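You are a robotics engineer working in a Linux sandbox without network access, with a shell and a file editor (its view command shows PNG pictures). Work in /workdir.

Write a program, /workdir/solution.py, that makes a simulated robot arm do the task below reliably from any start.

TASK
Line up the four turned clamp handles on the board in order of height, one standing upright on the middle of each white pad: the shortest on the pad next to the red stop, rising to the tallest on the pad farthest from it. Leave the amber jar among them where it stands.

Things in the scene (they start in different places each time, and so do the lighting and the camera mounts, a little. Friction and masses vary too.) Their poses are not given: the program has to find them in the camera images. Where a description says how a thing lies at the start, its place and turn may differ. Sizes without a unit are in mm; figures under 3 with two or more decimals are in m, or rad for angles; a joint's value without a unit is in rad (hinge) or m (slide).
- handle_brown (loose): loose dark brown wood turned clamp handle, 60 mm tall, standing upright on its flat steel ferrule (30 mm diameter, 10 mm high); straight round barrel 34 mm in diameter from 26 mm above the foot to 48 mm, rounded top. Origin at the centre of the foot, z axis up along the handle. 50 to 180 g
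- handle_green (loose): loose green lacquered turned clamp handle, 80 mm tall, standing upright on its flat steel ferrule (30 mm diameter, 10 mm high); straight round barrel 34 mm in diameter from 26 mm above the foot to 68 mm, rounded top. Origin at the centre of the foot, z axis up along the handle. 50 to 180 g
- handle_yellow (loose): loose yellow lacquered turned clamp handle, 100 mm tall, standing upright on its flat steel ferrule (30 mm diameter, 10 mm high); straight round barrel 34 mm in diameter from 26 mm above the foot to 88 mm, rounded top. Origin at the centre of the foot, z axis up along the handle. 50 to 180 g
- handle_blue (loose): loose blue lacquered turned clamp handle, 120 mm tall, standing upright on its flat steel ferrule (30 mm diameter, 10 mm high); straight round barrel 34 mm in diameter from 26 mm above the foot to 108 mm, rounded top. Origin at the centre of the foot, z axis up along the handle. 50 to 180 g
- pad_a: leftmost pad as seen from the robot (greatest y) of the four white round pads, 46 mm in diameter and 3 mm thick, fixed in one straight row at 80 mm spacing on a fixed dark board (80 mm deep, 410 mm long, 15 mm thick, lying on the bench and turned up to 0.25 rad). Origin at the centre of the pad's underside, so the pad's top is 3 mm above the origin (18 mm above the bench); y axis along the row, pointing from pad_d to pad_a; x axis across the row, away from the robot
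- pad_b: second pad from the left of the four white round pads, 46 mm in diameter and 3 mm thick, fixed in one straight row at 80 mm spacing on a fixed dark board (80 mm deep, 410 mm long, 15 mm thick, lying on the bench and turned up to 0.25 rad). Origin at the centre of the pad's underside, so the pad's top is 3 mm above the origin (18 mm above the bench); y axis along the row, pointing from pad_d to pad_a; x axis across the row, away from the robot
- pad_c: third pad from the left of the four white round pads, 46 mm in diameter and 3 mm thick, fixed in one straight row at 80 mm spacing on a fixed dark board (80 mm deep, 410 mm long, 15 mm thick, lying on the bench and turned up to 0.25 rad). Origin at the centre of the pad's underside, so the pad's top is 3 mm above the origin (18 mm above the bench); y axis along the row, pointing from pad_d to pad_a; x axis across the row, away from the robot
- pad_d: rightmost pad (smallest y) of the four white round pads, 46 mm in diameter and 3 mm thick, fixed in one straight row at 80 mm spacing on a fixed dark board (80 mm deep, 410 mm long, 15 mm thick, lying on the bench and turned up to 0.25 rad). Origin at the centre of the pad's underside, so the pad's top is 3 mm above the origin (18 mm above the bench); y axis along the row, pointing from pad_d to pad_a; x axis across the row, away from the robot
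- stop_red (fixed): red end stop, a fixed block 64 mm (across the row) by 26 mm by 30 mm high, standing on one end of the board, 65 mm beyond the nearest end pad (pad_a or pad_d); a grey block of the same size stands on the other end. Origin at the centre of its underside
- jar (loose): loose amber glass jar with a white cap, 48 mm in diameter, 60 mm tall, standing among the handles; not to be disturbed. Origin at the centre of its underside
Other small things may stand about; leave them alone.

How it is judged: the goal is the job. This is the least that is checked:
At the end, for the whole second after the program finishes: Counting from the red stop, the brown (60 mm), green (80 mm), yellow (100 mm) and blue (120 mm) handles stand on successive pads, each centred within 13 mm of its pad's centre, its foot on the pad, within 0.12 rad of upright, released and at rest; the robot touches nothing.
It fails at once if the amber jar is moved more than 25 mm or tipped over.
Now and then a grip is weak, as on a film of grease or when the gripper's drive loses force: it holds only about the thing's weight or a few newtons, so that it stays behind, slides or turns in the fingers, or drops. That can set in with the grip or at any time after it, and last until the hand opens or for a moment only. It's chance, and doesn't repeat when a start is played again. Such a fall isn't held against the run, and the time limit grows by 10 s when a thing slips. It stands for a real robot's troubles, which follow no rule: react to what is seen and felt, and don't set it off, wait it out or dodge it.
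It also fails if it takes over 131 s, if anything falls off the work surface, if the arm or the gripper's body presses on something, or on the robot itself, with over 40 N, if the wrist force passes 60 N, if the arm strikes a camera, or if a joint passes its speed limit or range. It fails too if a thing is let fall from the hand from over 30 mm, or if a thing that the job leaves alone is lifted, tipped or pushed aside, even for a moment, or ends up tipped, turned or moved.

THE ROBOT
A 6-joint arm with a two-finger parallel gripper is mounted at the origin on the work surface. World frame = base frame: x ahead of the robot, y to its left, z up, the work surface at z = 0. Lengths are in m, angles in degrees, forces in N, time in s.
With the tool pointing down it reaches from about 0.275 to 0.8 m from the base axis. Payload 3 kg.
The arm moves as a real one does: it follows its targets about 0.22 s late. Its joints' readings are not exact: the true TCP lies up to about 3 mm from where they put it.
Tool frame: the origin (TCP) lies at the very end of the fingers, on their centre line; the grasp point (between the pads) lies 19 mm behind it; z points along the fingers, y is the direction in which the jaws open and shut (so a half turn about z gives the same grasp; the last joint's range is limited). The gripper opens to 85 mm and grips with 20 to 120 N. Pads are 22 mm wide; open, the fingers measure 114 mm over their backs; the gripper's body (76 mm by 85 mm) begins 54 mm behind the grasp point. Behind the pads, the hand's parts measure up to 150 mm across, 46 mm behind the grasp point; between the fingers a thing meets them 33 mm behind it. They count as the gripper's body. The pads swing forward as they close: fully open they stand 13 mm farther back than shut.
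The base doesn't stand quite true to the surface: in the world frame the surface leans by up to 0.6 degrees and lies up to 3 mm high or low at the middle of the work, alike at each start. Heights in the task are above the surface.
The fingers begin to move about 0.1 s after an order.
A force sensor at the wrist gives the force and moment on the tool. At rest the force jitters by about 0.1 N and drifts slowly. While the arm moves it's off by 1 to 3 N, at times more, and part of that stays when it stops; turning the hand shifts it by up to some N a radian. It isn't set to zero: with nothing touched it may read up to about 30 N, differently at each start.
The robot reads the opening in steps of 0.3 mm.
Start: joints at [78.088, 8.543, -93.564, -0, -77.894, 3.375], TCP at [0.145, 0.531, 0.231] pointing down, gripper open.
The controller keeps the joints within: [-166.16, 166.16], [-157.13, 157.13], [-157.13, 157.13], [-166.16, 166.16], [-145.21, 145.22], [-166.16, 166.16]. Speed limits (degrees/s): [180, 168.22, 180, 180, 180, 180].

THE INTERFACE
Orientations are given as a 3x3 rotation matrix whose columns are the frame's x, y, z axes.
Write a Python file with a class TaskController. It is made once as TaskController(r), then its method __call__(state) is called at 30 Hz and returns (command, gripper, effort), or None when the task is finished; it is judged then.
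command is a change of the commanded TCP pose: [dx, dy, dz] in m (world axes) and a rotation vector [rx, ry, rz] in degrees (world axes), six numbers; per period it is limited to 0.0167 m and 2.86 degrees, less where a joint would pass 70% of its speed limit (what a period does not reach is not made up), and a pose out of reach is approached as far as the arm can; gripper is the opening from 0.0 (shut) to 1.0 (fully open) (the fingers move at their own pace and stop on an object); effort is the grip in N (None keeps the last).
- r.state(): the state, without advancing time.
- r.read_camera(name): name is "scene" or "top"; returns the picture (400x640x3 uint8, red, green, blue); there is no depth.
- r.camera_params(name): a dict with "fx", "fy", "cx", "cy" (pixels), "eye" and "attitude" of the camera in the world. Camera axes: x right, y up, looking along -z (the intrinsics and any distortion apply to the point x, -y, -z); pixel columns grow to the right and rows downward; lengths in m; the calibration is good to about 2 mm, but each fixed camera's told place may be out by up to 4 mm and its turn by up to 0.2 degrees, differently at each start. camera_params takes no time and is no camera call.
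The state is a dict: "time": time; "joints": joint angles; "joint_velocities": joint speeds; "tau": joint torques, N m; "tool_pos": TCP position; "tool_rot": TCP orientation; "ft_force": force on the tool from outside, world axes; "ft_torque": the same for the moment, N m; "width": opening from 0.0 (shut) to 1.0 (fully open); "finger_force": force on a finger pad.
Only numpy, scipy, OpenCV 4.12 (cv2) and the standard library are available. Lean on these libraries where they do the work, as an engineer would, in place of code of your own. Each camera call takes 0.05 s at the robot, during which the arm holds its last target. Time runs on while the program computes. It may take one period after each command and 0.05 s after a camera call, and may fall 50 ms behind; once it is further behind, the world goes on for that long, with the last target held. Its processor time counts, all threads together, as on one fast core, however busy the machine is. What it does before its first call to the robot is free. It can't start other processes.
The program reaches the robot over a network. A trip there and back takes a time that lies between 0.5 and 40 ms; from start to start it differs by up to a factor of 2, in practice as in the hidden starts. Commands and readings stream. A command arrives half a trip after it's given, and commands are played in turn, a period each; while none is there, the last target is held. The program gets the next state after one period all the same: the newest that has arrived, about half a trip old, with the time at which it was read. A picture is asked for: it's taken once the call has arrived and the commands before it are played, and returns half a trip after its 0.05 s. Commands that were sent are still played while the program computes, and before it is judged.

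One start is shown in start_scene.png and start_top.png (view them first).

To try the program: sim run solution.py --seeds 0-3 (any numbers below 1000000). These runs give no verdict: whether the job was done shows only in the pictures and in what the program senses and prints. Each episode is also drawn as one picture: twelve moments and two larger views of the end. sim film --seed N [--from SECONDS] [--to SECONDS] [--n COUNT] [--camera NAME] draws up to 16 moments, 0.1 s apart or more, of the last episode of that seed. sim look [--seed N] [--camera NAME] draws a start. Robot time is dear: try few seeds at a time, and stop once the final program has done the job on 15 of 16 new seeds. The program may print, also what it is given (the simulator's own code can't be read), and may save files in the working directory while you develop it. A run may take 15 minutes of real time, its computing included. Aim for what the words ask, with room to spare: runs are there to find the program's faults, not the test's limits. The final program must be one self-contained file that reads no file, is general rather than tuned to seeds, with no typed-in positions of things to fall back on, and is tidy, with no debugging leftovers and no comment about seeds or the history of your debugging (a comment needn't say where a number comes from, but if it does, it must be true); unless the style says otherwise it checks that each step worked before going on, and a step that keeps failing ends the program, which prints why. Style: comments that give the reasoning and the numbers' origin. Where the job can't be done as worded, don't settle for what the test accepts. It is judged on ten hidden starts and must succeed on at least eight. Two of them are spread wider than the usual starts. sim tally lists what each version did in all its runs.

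View /workdir/start_scene.png

View /workdir/start_top.png

```bash
cd /workdir; ls -la; sim --help; python3 -V; nproc
```

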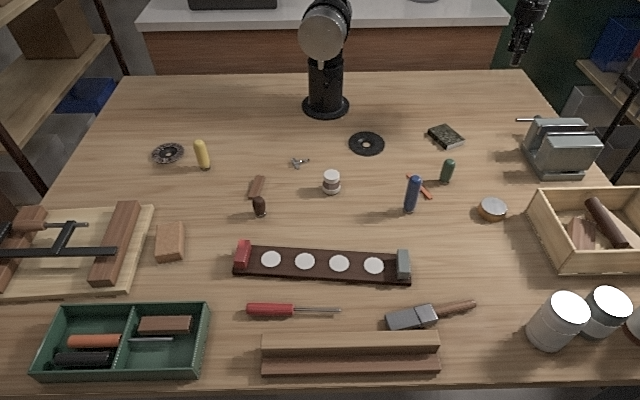

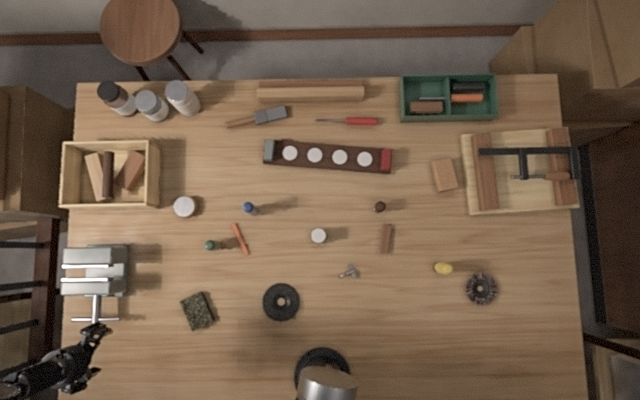

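```text
total 720
drwxr-xr-x  3 agent agent   4096 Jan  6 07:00 .
drwxr-xr-x 23 root  root    4096 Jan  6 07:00 ..
drwxr-xr-x  2 agent agent   4096 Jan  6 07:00 pics
-rw-r--r--  1 agent agent 371916 Jan  1  1970 start_scene.png
-rw-r--r--  1 agent agent 352028 Jan  1  1970 start_top.png
usage: sim [-h] {run,look,film,tally} ...

positional arguments:
  {run,look,film,tally}

options:
  -h, --help            show this help message and exit
Python 3.13.15
4
```

```bash
cd /workdir; for c in run look film tally; do sim $c --help; done; ls pics
cat > probe.py <<'E'
import numpy as np, cv2, pickle, time, os
class TaskController:
    def __init__(s, r):
        s.r=r
        st=r.state(); print(st)
        d={}
        for n in ("scene","top"):
            p=r.camera_params(n); print(n,p)
            d[n]=(p,[r.read_camera(n) for _ in range(3)])
        d['st']=st
        os.makedirs('data',exist_ok=True)
        pickle.dump(d,open('data/p%d.pkl'%(time.time()*1000),'wb'))
    def __call__(s, st):
        return None
E
sim run probe.py --seeds 0; ls data pics
```

```text
usage: sim run [-h] [--seeds SEEDS] [--film] program

positional arguments:
  program

options:
  -h, --help     show this help message and exit
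  --seeds SEEDS
  --film
usage: sim look [-h] [--seed SEED] [--camera CAMERA]

options:
  -h, --help       show this help message and exit
  --seed SEED
  --camera CAMERA
usage: sim film [-h] [--seed SEED] [--from START] [--to STOP] [--n N]
                [--camera CAMERA]

options:
  -h, --help       show this help message and exit
  --seed SEED
  --from START
  --to STOP
  --n N
  --camera CAMERA
usage: sim tally [-h] [program]

positional arguments:
  program

options:
  -h, --help  show this help message and exit
seed 0: ran (1.69 s)
  peaks (forces smoothed over 0.04 s; joint_speed as a share of its limit): {'wrist_N': 0.02, 'joint_speed': 0.0}
  printed:
    {'time': 0.0, 'joints': array([ 7.80883205e+01,  8.57178281e+00, -9.35945224e+01,  4.74814961e-03,
           -7.78934789e+01,  3.37388901e+00]), 'joint_velocities': array([ 0.06221361, -0.03626211, -0.09425972, -0.05241018, -0.17927015,
           -0.01088404]), 'tau': array([-8.89815629e-02, -3.47703223e+01,  2.01205761e+01, -7.09696720e-01,
           -1.64841229e-02,  4.10844513e-03]), 'tool_pos': array([0.1449135 , 0.53031467, 0.23075566]), 'tool_rot': array([[ 2.63646745e-01,  9.64619255e-01, -2.94650478e-04],
           [ 9.64618733e-01, -2.63646908e-01, -1.00423615e-03],
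           [-1.04638922e-03, -1.94617778e-05, -9.99999452e-01]]), 'ft_force': array([  6.01966461,  11.62793329, -19.48049627]), 'ft_torque': array([ 0.3008186 , -0.36691639, -0.1254367 ]), 'finger_force': 0.0, 'width': 1.0001405152224825}
    scene {'fx': 387.56939579456605, 'fy': 387.56939579456605, 'cx': 319.95822540349144, 'cy': 201.3278734993822, 'eye': array([ 1.1867459 , -0.05800183,  0.80522466]), 'attitude': array([[ 0.06254526, -0.73793451,  0.67196782],
           [ 0.99800265,  0.04025446, -0.04868564],
           [ 0.00887711,  0.67367072,  0.73897832]])}
    top {'fx': 371.913914460175, 'fy': 371.913914460175, 'cx': 319.19047644175583, 'cy': 208.63227320656665, 'eye': array([ 0.39220103, -0.02483386,  1.18073538]), 'attitude': array([[-0.00592306,  0.99539179, -0.09570843],
           [-0.99997971, -0.00612042, -0.00176869],
           [-0.00234632,  0.09569602,  0.99540784]])}
1 run
data:
p1799218888873.pkl

pics:
```

```bash
cd /workdir; sim run probe.py --seeds 1-11 | grep -v -E "^ +(\[|-|[0-9])" | cut -c1-200 | grep -E "seed|scene|top"; ls data pics; sim look --seed 1; sim look --seed 1 --camera foo
```

```text
seed 1: ran (1.67 s)
    scene {'fx': 387.56939579456605, 'fy': 387.56939579456605, 'cx': 319.95822540349144, 'cy': 201.3278734993822, 'eye': array([ 1.18853974, -0.07983381,  0.76865905]), 'attitude': array([[ 0.10505203
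    top {'fx': 371.913914460175, 'fy': 371.913914460175, 'cx': 319.19047644175583, 'cy': 208.63227320656665, 'eye': array([ 0.37725208, -0.01511945,  1.20348232]), 'attitude': array([[-0.02016867,  0.
seed 2: ran (1.7 s)
    scene {'fx': 387.56939579456605, 'fy': 387.56939579456605, 'cx': 319.95822540349144, 'cy': 201.3278734993822, 'eye': array([ 1.20664995, -0.05340057,  0.79292432]), 'attitude': array([[ 0.05631747
    top {'fx': 371.913914460175, 'fy': 371.913914460175, 'cx': 319.19047644175583, 'cy': 208.63227320656665, 'eye': array([0.38693959, 0.00277823, 1.20660299]), 'attitude': array([[ 0.0149701 ,  0.994
seed 3: ran (1.67 s)
    scene {'fx': 387.56939579456605, 'fy': 387.56939579456605, 'cx': 319.95822540349144, 'cy': 201.3278734993822, 'eye': array([ 1.20522705, -0.06929797,  0.79398742]), 'attitude': array([[ 6.89591586
    top {'fx': 371.913914460175, 'fy': 371.913914460175, 'cx': 319.19047644175583, 'cy': 208.63227320656665, 'eye': array([ 0.4002067 , -0.0141503 ,  1.20780949]), 'attitude': array([[ 0.02325733,  0.
seed 4: ran (1.67 s)
    scene {'fx': 387.56939579456605, 'fy': 387.56939579456605, 'cx': 319.95822540349144, 'cy': 201.3278734993822, 'eye': array([ 1.2030047 , -0.04359975,  0.79204053]), 'attitude': array([[ 0.07351533
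    top {'fx': 371.913914460175, 'fy': 371.913914460175, 'cx': 319.19047644175583, 'cy': 208.63227320656665, 'eye': array([ 0.37791359, -0.02795122,  1.20768462]), 'attitude': array([[ 0.01326293,  0.
seed 5: ran (1.67 s)
    scene {'fx': 387.56939579456605, 'fy': 387.56939579456605, 'cx': 319.95822540349144, 'cy': 201.3278734993822, 'eye': array([ 1.1920741 , -0.07141032,  0.79184964]), 'attitude': array([[ 0.06140109
    top {'fx': 371.913914460175, 'fy': 371.913914460175, 'cx': 319.19047644175583, 'cy': 208.63227320656665, 'eye': array([ 0.38613511, -0.00258434,  1.19485469]), 'attitude': array([[-0.01477819,  0.
seed 6: ran (1.67 s)
    scene {'fx': 387.56939579456605, 'fy': 387.56939579456605, 'cx': 319.95822540349144, 'cy': 201.3278734993822, 'eye': array([ 1.18791117, -0.06545205,  0.79801175]), 'attitude': array([[ 0.08845683
    top {'fx': 371.913914460175, 'fy': 371.913914460175, 'cx': 319.19047644175583, 'cy': 208.63227320656665, 'eye': array([ 0.41418929, -0.02908533,  1.19560927]), 'attitude': array([[ 0.01192942,  0.
seed 7: ran (1.69 s)
    scene {'fx': 387.56939579456605, 'fy': 387.56939579456605, 'cx': 319.95822540349144, 'cy': 201.3278734993822, 'eye': array([ 1.18139096, -0.07666243,  0.76738127]), 'attitude': array([[ 0.0937806 
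    top {'fx': 371.913914460175, 'fy': 371.913914460175, 'cx': 319.19047644175583, 'cy': 208.63227320656665, 'eye': array([ 0.37449041, -0.02341446,  1.18695291]), 'attitude': array([[ 0.02879347,  0.
seed 8: ran (1.67 s)
    scene {'fx': 387.56939579456605, 'fy': 387.56939579456605, 'cx': 319.95822540349144, 'cy': 201.3278734993822, 'eye': array([ 1.21876161, -0.05980817,  0.76707669]), 'attitude': array([[ 0.05924016
    top {'fx': 371.913914460175, 'fy': 371.913914460175, 'cx': 319.19047644175583, 'cy': 208.63227320656665, 'eye': array([ 0.40818922, -0.00502206,  1.19761312]), 'attitude': array([[ 0.02372762,  0.
seed 9: ran (1.7 s)
    scene {'fx': 387.56939579456605, 'fy': 387.56939579456605, 'cx': 319.95822540349144, 'cy': 201.3278734993822, 'eye': array([ 1.19541818, -0.05194003,  0.77888578]), 'attitude': array([[ 0.0668836 
    top {'fx': 371.913914460175, 'fy': 371.913914460175, 'cx': 319.19047644175583, 'cy': 208.63227320656665, 'eye': array([ 0.38532694, -0.01629533,  1.20715343]), 'attitude': array([[-2.62914943e-02,
seed 10: ran (1.68 s)
    scene {'fx': 387.56939579456605, 'fy': 387.56939579456605, 'cx': 319.95822540349144, 'cy': 201.3278734993822, 'eye': array([ 1.18987304, -0.0548395 ,  0.78987676]), 'attitude': array([[ 0.0723316 
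    top {'fx': 371.913914460175, 'fy': 371.913914460175, 'cx': 319.19047644175583, 'cy': 208.63227320656665, 'eye': array([ 0.41290476, -0.02303578,  1.2131915 ]), 'attitude': array([[ 0.02487339,  0.
seed 11: ran (1.68 s)
    scene {'fx': 387.56939579456605, 'fy': 387.56939579456605, 'cx': 319.95822540349144, 'cy': 201.3278734993822, 'eye': array([ 1.18179772, -0.04205753,  0.79187326]), 'attitude': array([[ 0.04245956
    top {'fx': 371.913914460175, 'fy': 371.913914460175, 'cx': 319.19047644175583, 'cy': 208.63227320656665, 'eye': array([ 0.38430162, -0.02261298,  1.21315817]), 'attitude': array([[-0.00649598,  0.
data:
p1799218888873.pkl
p1799218914883.pkl
p1799218914918.pkl
p1799218915046.pkl
p1799218915540.pkl
p1799218929177.pkl
p1799218930002.pkl
p1799218930427.pkl
p1799218930437.pkl
p1799218939718.pkl
p1799218941264.pkl
p1799218943302.pkl

pics:
picture: /workdir/pics/look_1.png
refused: cameras: scene, top
```

```bash
cd /workdir; cat > m.py <<'E'
import pickle,glob,cv2,numpy as np
fs=sorted(glob.glob('data/p*.pkl'))
for n,(x0,x1,y0,y1) in (('scene',(120,520,90,330)),('top',(130,530,90,330))):
  for k in range(2):
    ims=[cv2.resize(pickle.load(open(f,'rb'))[n][1][0][y0:y1,x0:x1,::-1],None,fx=2,fy=2,interpolation=cv2.INTER_CUBIC) for f in fs[6*k:6*k+6]]
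    cv2.imwrite(f'pics/m_{n}{k}.png',np.vstack([np.hstack(ims[i:i+2]) for i in range(0,6,2)]))
d=pickle.load(open(fs[0],'rb'))
for n in ('scene','top'):
    a=np.array(d[n][1],float); print(a.std(0,ddof=1).mean(), a.mean((1,2,3)))
E
python3 m.py
```

View /workdir/pics/m_scene0.png

View /workdir/pics/m_scene1.png

View /workdir/pics/m_top0.png

View /workdir/pics/m_top1.png

```text
2.0762942203755412 [91.36338151 91.36263151 91.36557292]
1.886855640615395 [102.30371745 102.30776172 102.30997266]
```

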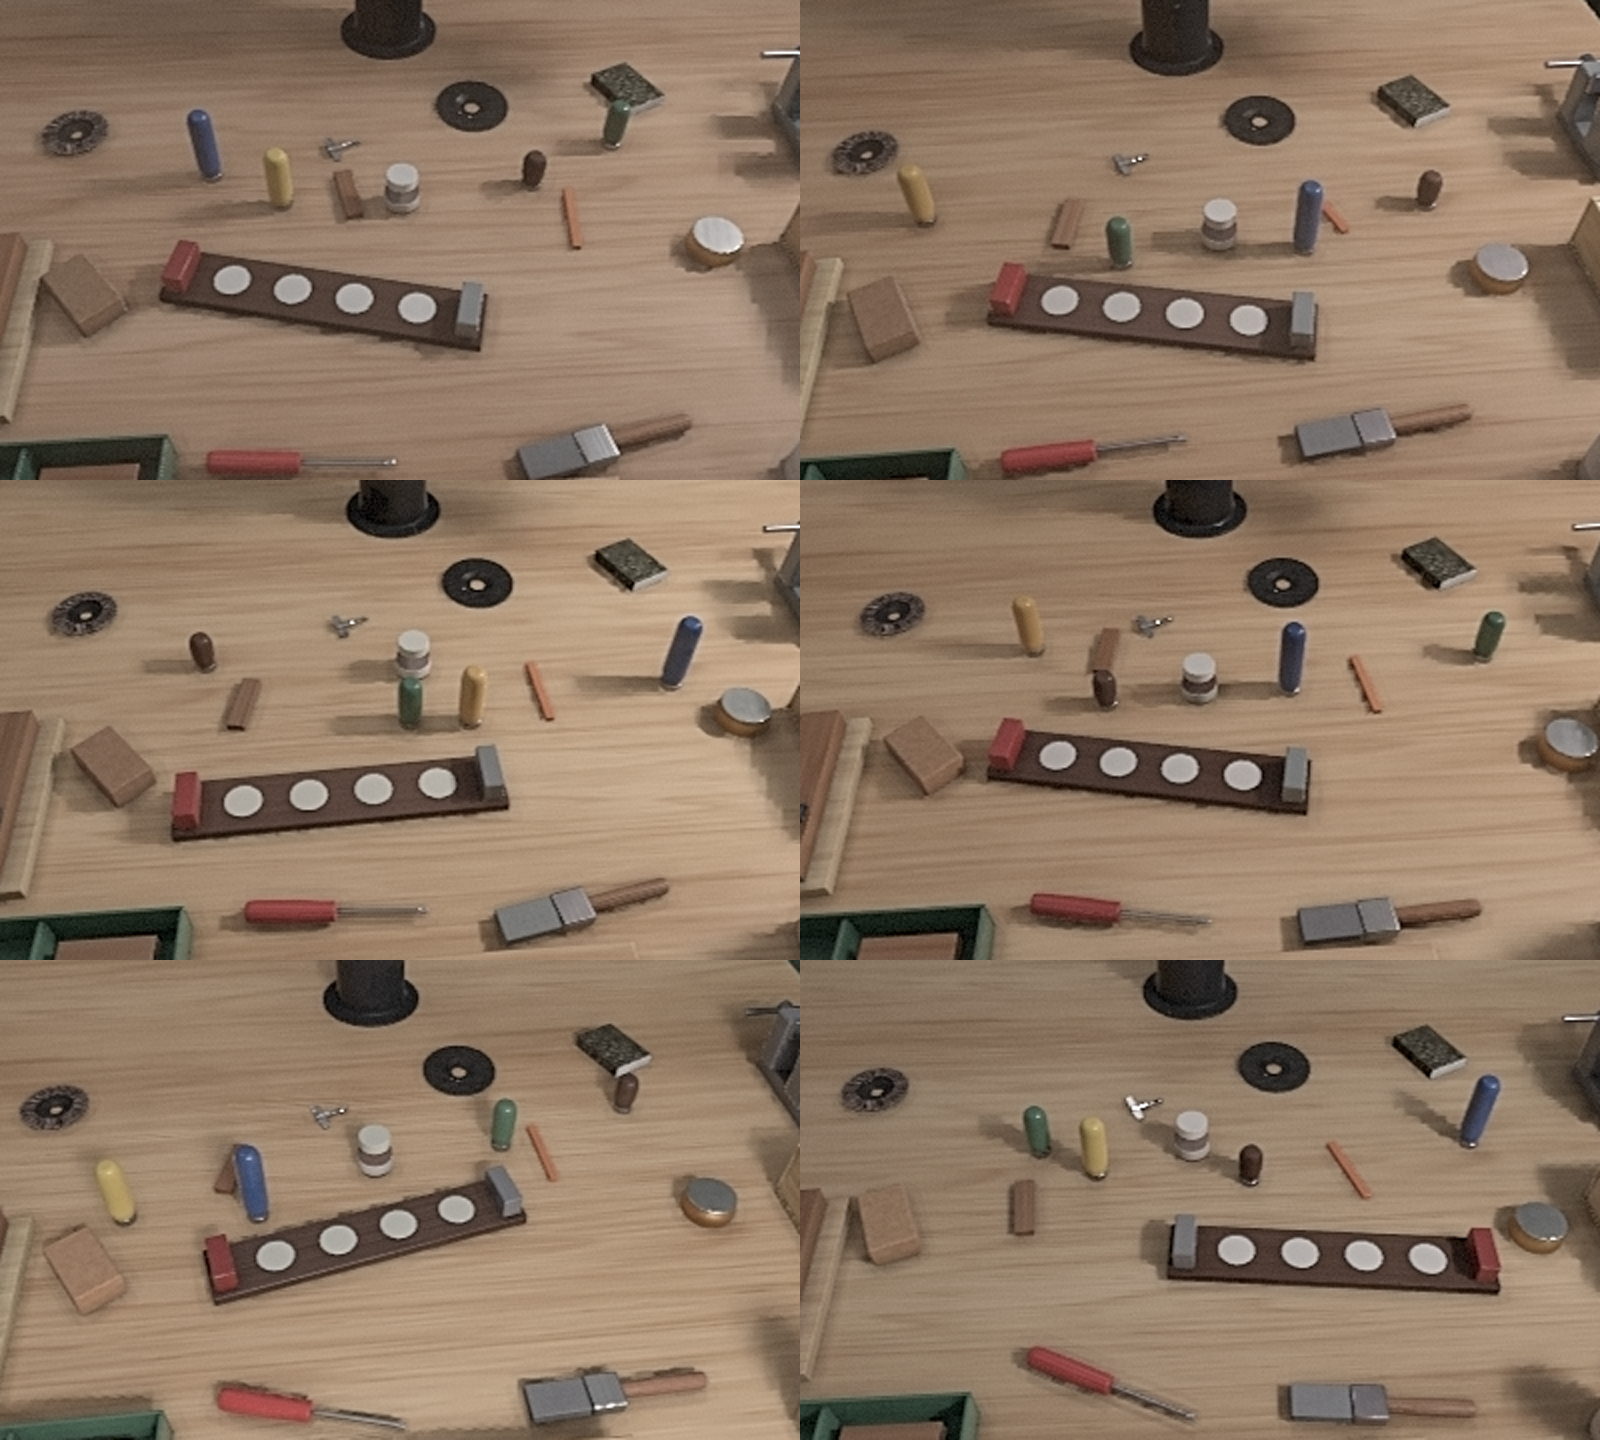

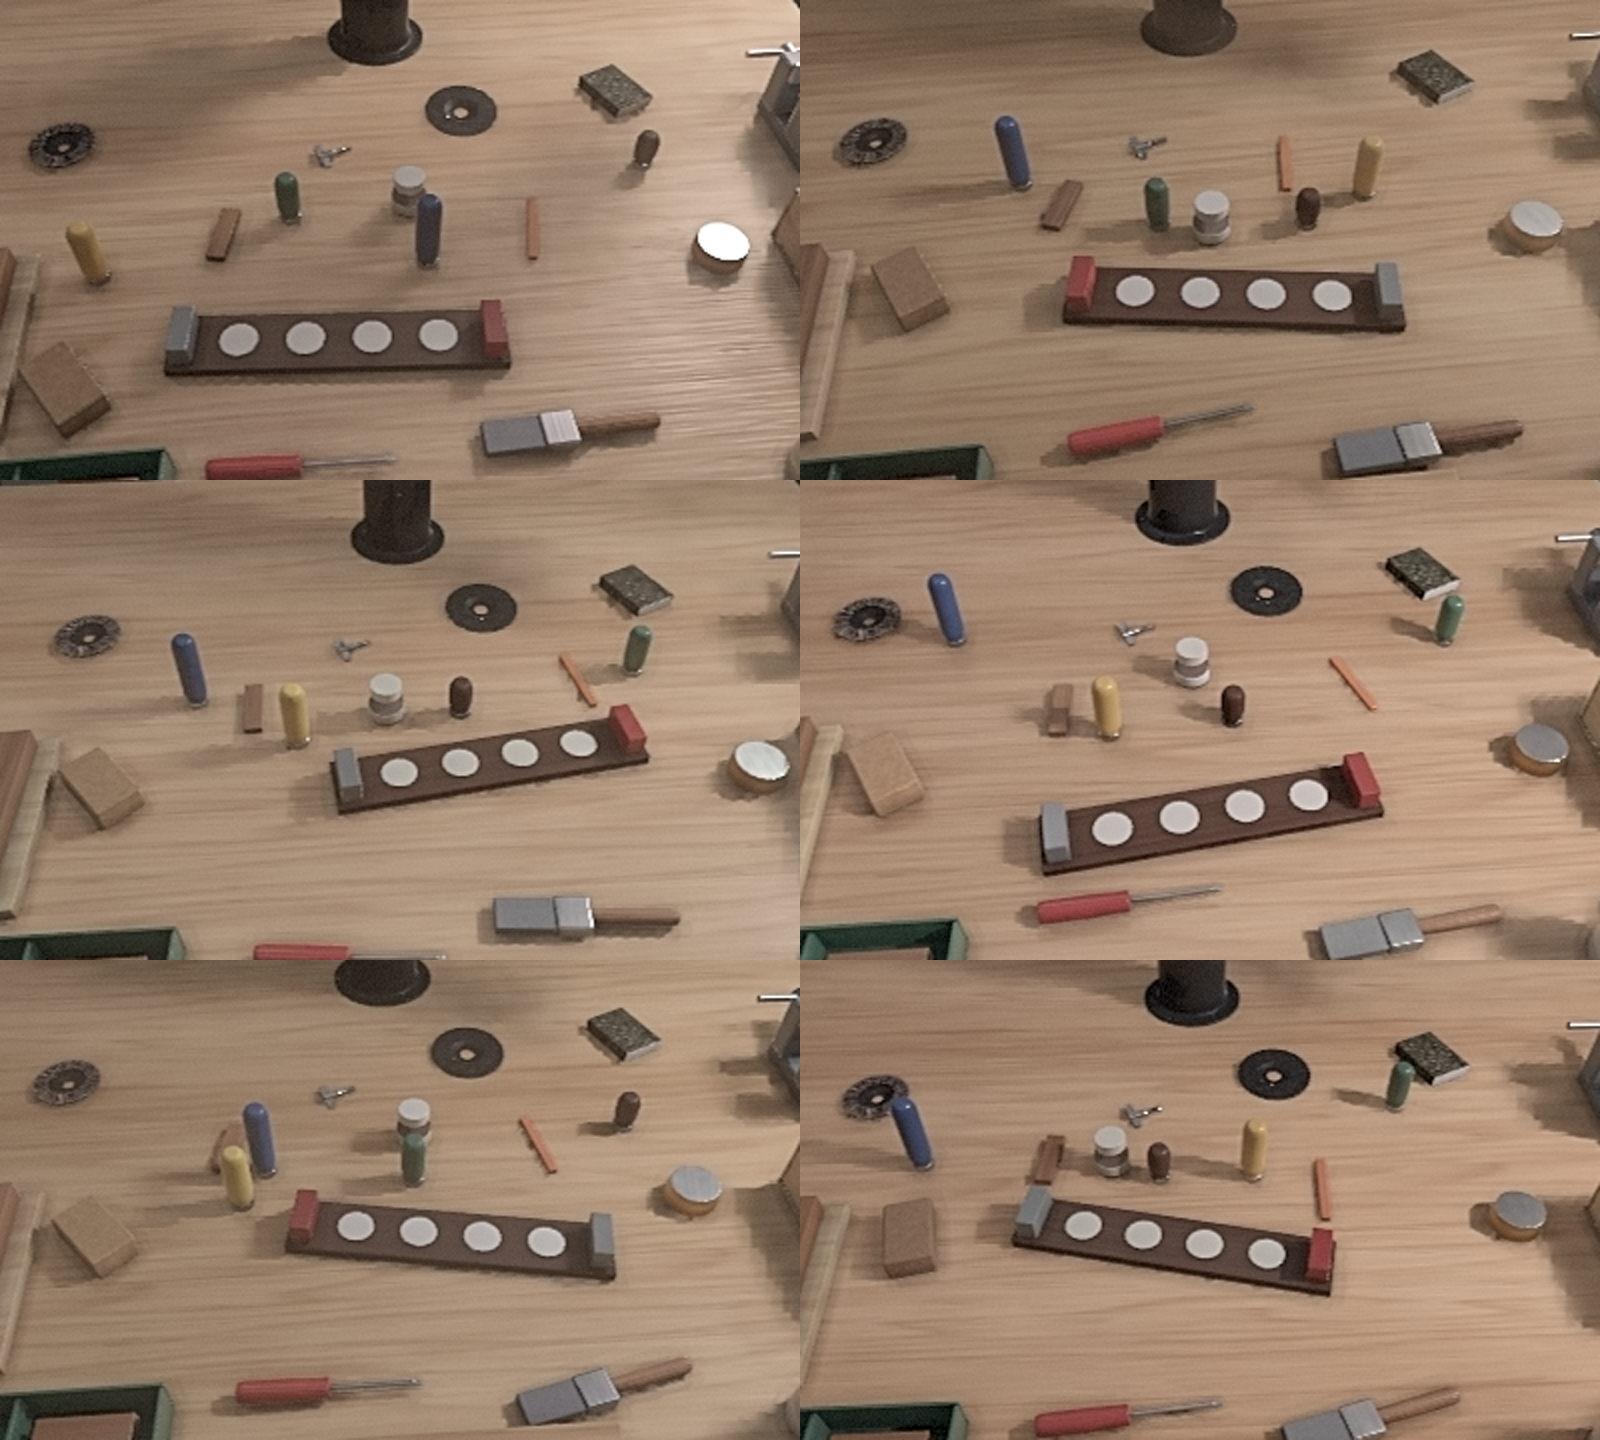

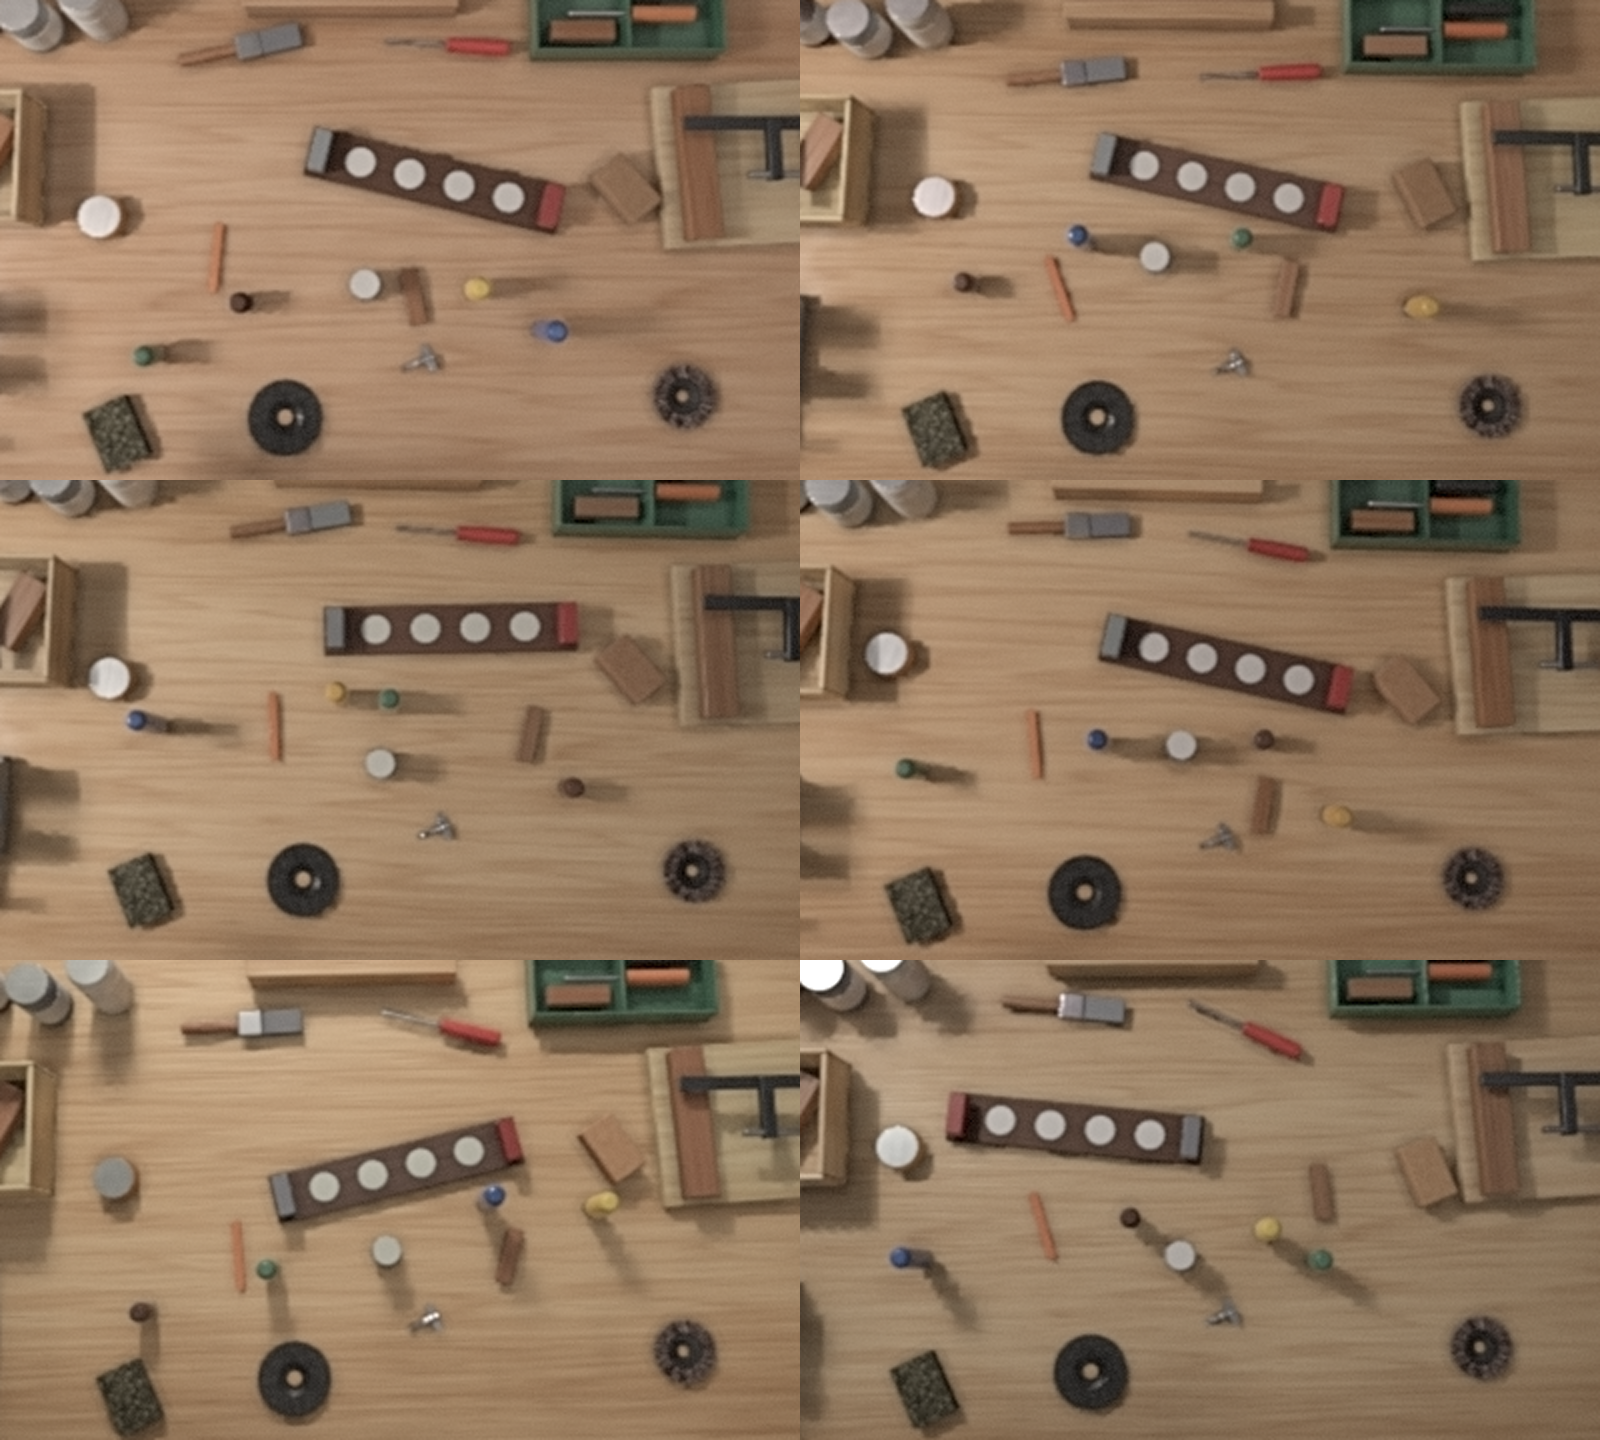

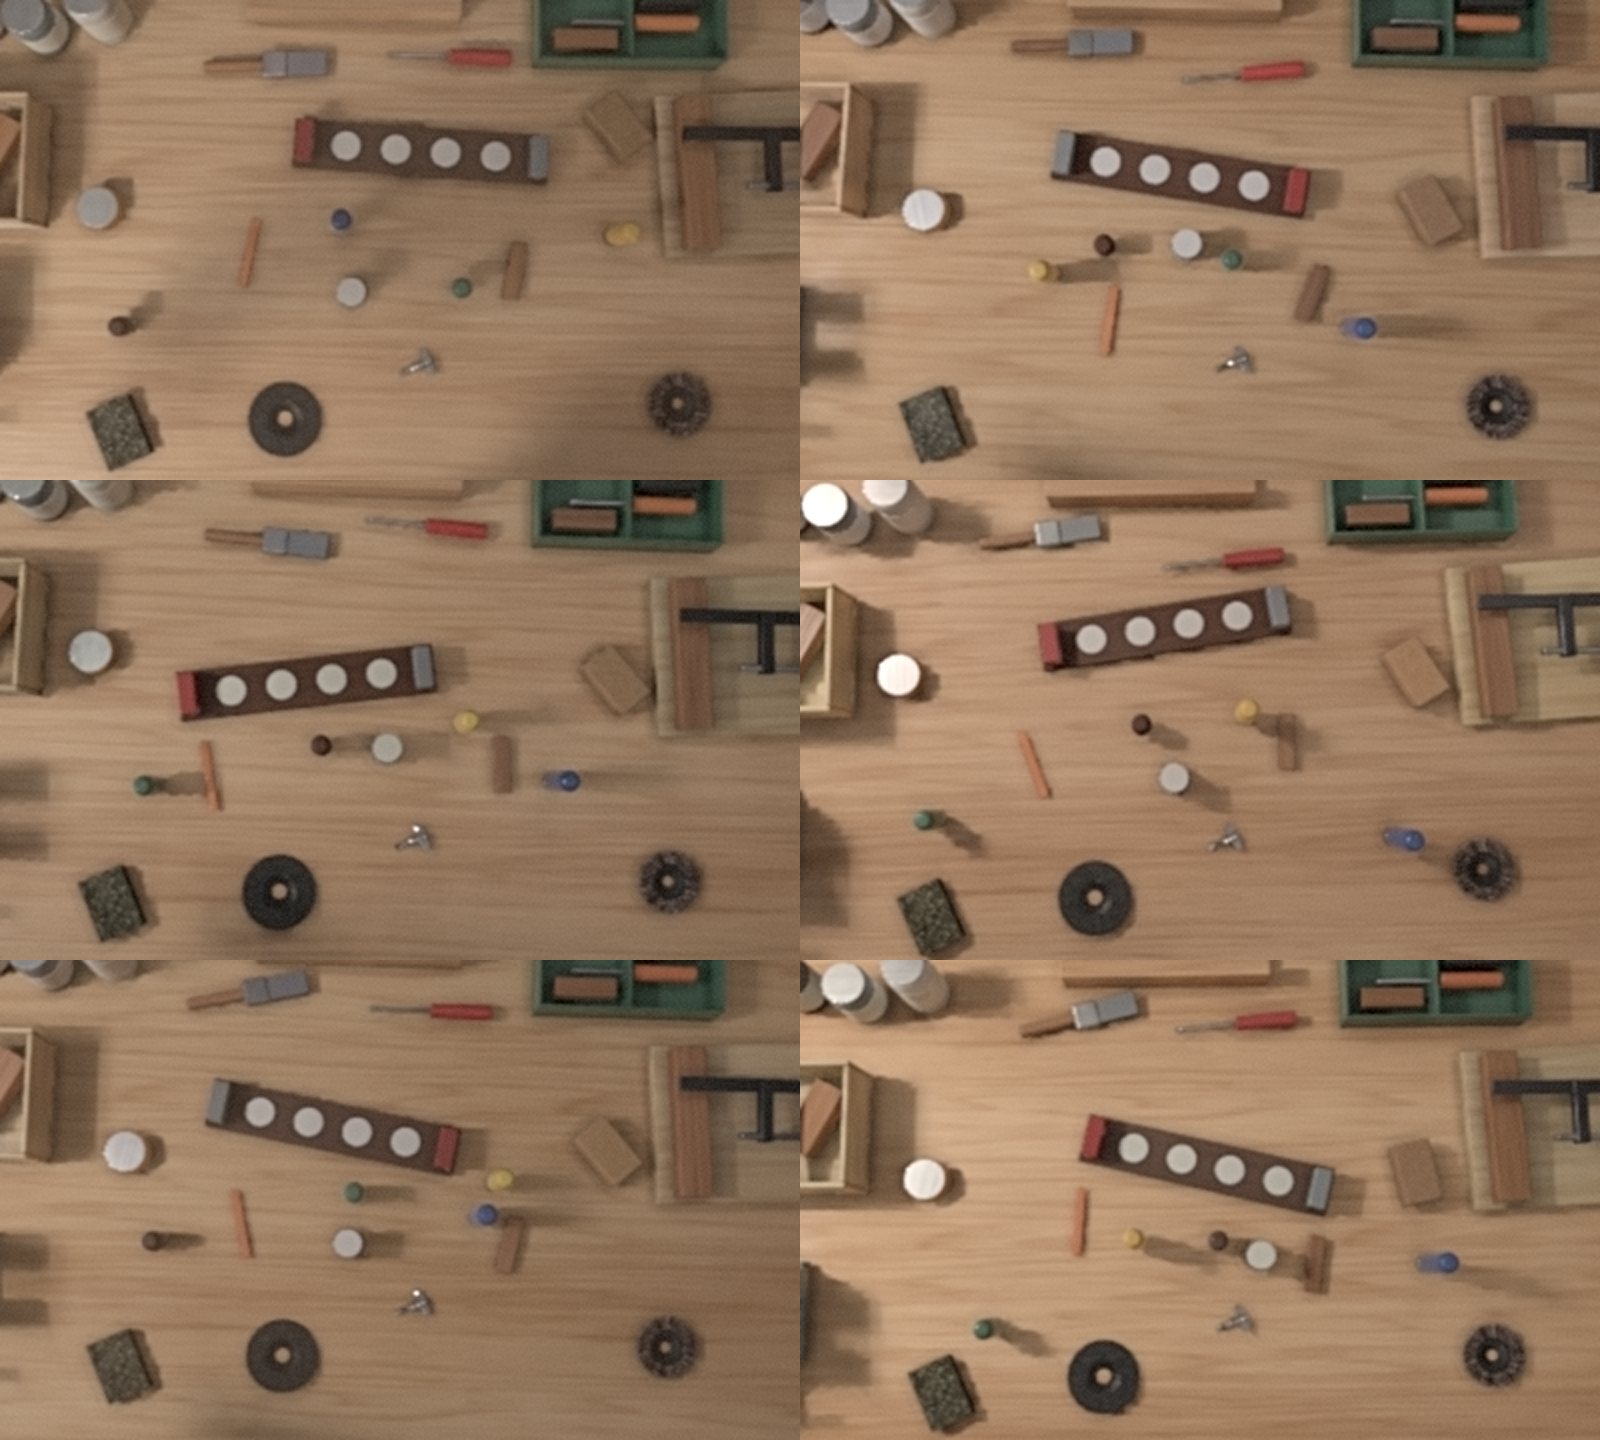

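```bash
cd /workdir; cat > m.py <<'E'
import pickle,glob,cv2,numpy as np
fs=sorted(glob.glob('data/p*.pkl'))
d=pickle.load(open(fs[3],'rb'))
a=np.mean(d['scene'][1],0).astype(np.uint8)[135:225,210:480,::-1]
b=np.mean(d['top'][1],0).astype(np.uint8)[190:280,160:430,::-1]
cv2.imwrite('pics/z.png',cv2.resize(np.vstack([a,b]),None,fx=6,fy=6,interpolation=cv2.INTER_CUBIC))
E
python3 m.py
```

View /workdir/pics/z.png

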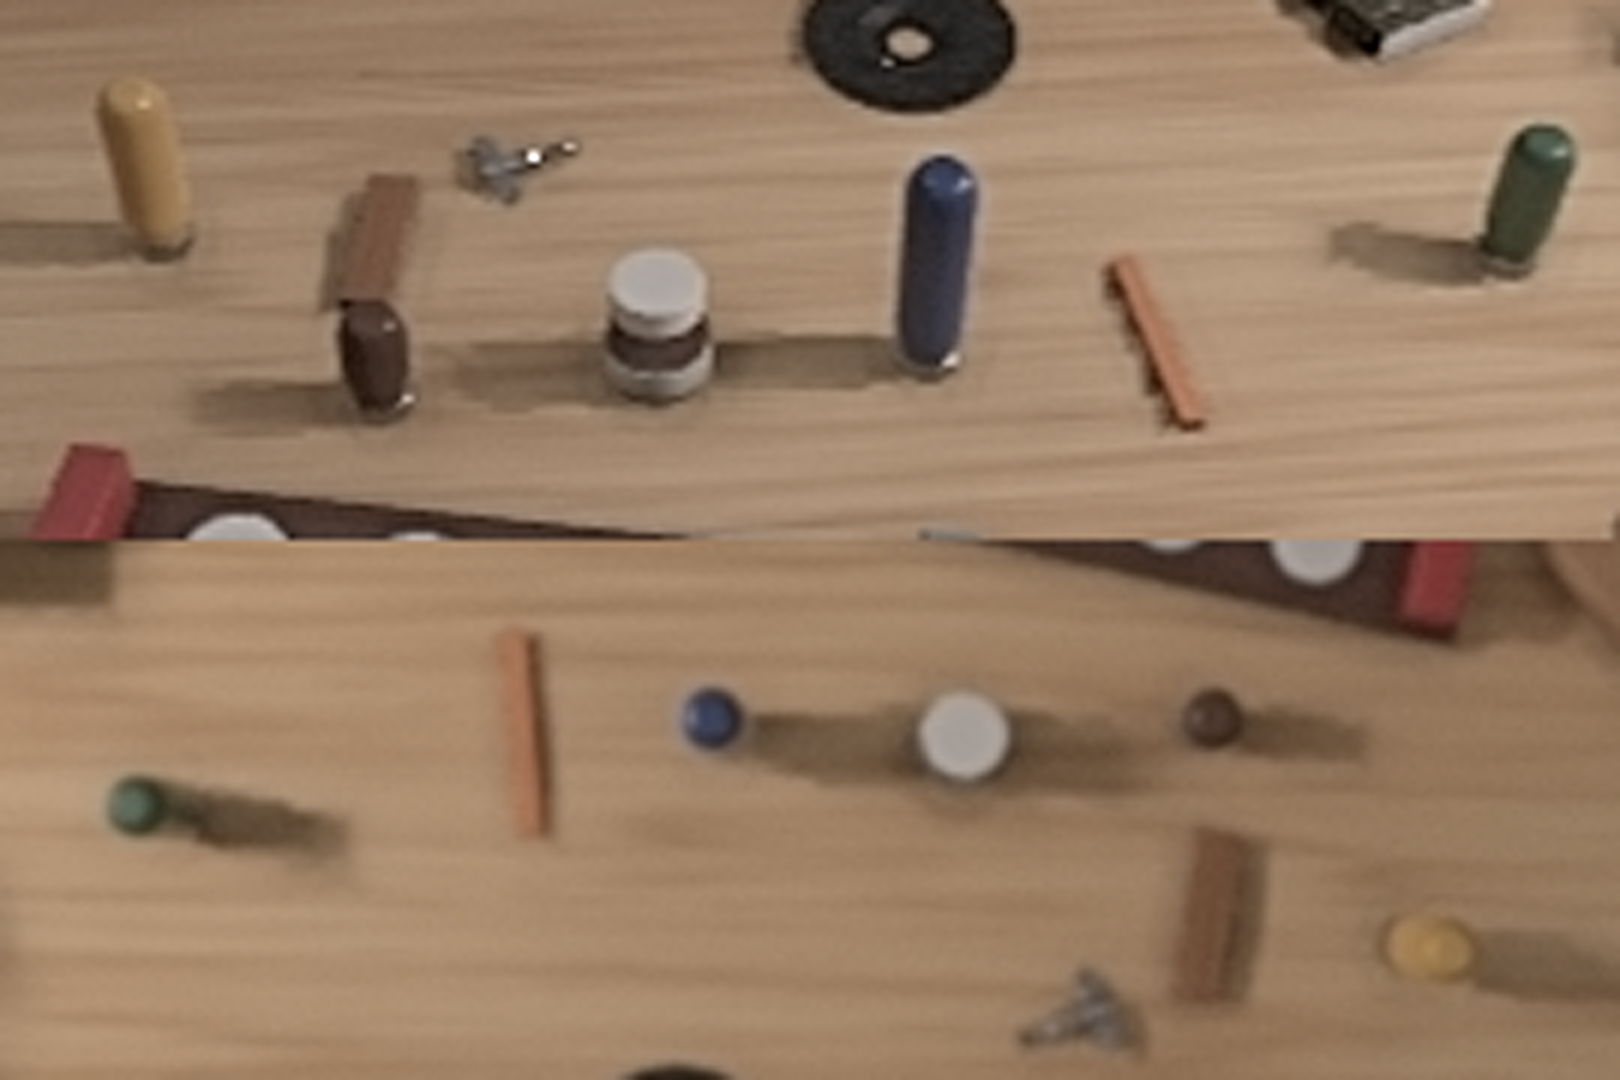

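```bash
cd /workdir; cat > v0.py <<'E'
import pickle,glob,cv2,numpy as np
fs=sorted(glob.glob('data/p*.pkl'))
def P(p):
    K=np.array([[p['fx'],0,p['cx']],[0,p['fy'],p['cy']],[0,0,1]])
    R=np.diag([1,-1,-1])@p['attitude'].T
    return K@np.c_[R,-R@p['eye']]
def back(p,uv,z):
    M=P(p);H=np.c_[M[:,:2],M[:,2]*z+M[:,3]]
    q=np.linalg.solve(H,[*uv,1]);return q[:2]/q[2]
rows=[]
for f in fs:
    d=pickle.load(open(f,'rb'));res={}
    for n in ('top','scene'):
        p,ims=d[n];im=np.mean(ims,0).astype(np.float32)
        M=P(p);H=np.c_[M[:,:2],M[:,2]*.018+M[:,3]]@np.array([[0,.002,.3],[.002,0,-.4],[0,0,1]])
        w=cv2.warpPerspective(im,H,(400,250),flags=cv2.WARP_INVERSE_MAP|cv2.INTER_LINEAR)[...,2]
        yy,xx=np.mgrid[-17:18,-17:18];t=(np.hypot(xx,yy)<11.5).astype(np.float32)
        s=cv2.matchTemplate(w,t,cv2.TM_CCOEFF);pts=[]
        for k in range(4):
            _,v,_,(j,i)=cv2.minMaxLoc(s);cv2.circle(s,(j,i),20,0,-1)
            pa=w[i:i+35,j:j+35];m=np.clip((pa-pa[np.hypot(xx,yy)>15].mean())/(pa[np.hypot(xx,yy)<8].mean()-pa[np.hypot(xx,yy)>15].mean())*2-.5,0,1)*(np.hypot(xx,yy)<15)
            pts.append([.3+.002*(i+17+(m*yy).sum()/m.sum()),-.4+.002*(j+17+(m*xx).sum()/m.sum())])
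        res[n]=np.array(sorted(pts,key=lambda a:a[1]))
    print(res['top'].mean(0).round(3),((res['top']-res['scene']).mean(0)*1e3).round(1),[ (np.linalg.norm(np.diff(res[n],axis=0),axis=1)*1e3).round(1) for n in res])
out=[]
for f in fs[:6]:
    d=pickle.load(open(f,'rb'));row=[]
    for n,(x0,x1,y0,y1) in (('scene',(120,520,110,290)),('top',(130,530,140,320))):
        im=np.mean(d[n][1],0).astype(np.uint8)
        bg=cv2.resize(cv2.medianBlur(cv2.resize(im,None,fx=.25,fy=.25,interpolation=cv2.INTER_AREA),21),(640,400))
        l=np.log((im+4.)/(bg+4.))[y0:y1,x0:x1]
        row.append(np.clip(128+np.dstack([(l[...,2]-l[...,1])*300,(l[...,1]-l[...,0])*400,l.mean(2)*80]),0,255).astype(np.uint8))
    out.append(np.hstack(row))
cv2.imwrite('pics/z.png',cv2.resize(np.vstack(out),None,fx=1.8,fy=1.8))
E
python3 v0.py
```

View /workdir/pics/z.png

```text
[ 0.596 -0.11 ] [11.3  1.4] [array([80.1, 80.3, 79.5]), array([80.5, 80.4, 80.4])]
[ 0.6   -0.062] [ 2.  -1.5] [array([80.1, 79.7, 78.8]), array([80.2, 80.3, 79.9])]
[ 0.633 -0.107] [ 1.1 -2.7] [array([80.2, 80.3, 78.9]), array([79.9, 80. , 79.5])]
[ 0.597 -0.097] [ 5.6 -3. ] [array([80.2, 80.3, 79.1]), array([79.5, 79.7, 79.6])]
[ 0.55  -0.039] [-4.2  6.1] [array([79.6, 80. , 79.9]), array([79.8, 80. , 79.9])]
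[0.609 0.146] [2.4 0.7] [array([80. , 80.3, 80. ]), array([80.3, 80.3, 80.3])]
[ 0.648 -0.089] [-1.7 -1.5] [array([80.2, 80. , 79.8]), array([80. , 80.2, 80.2])]
[0.603 0.004] [ 2.5 -2.8] [array([80.1, 80. , 79.9]), array([80.3, 80.2, 80.2])]
[0.556 0.089] [-3.  -0.7] [array([80.1, 80.4, 79.4]), array([80.2, 79.8, 79.8])]
[0.659 0.004] [ 8.8 -1.4] [array([79.9, 80.2, 79.9]), array([80.2, 80.2, 80.3])]
[0.594 0.052] [-0.  -4.2] [array([80. , 80.1, 79.9]), array([80.1, 80.3, 80.1])]
[ 0.557 -0.044] [-0.3  1.6] [array([80.3, 80.1, 79.4]), array([80. , 79.8, 79.9])]
```

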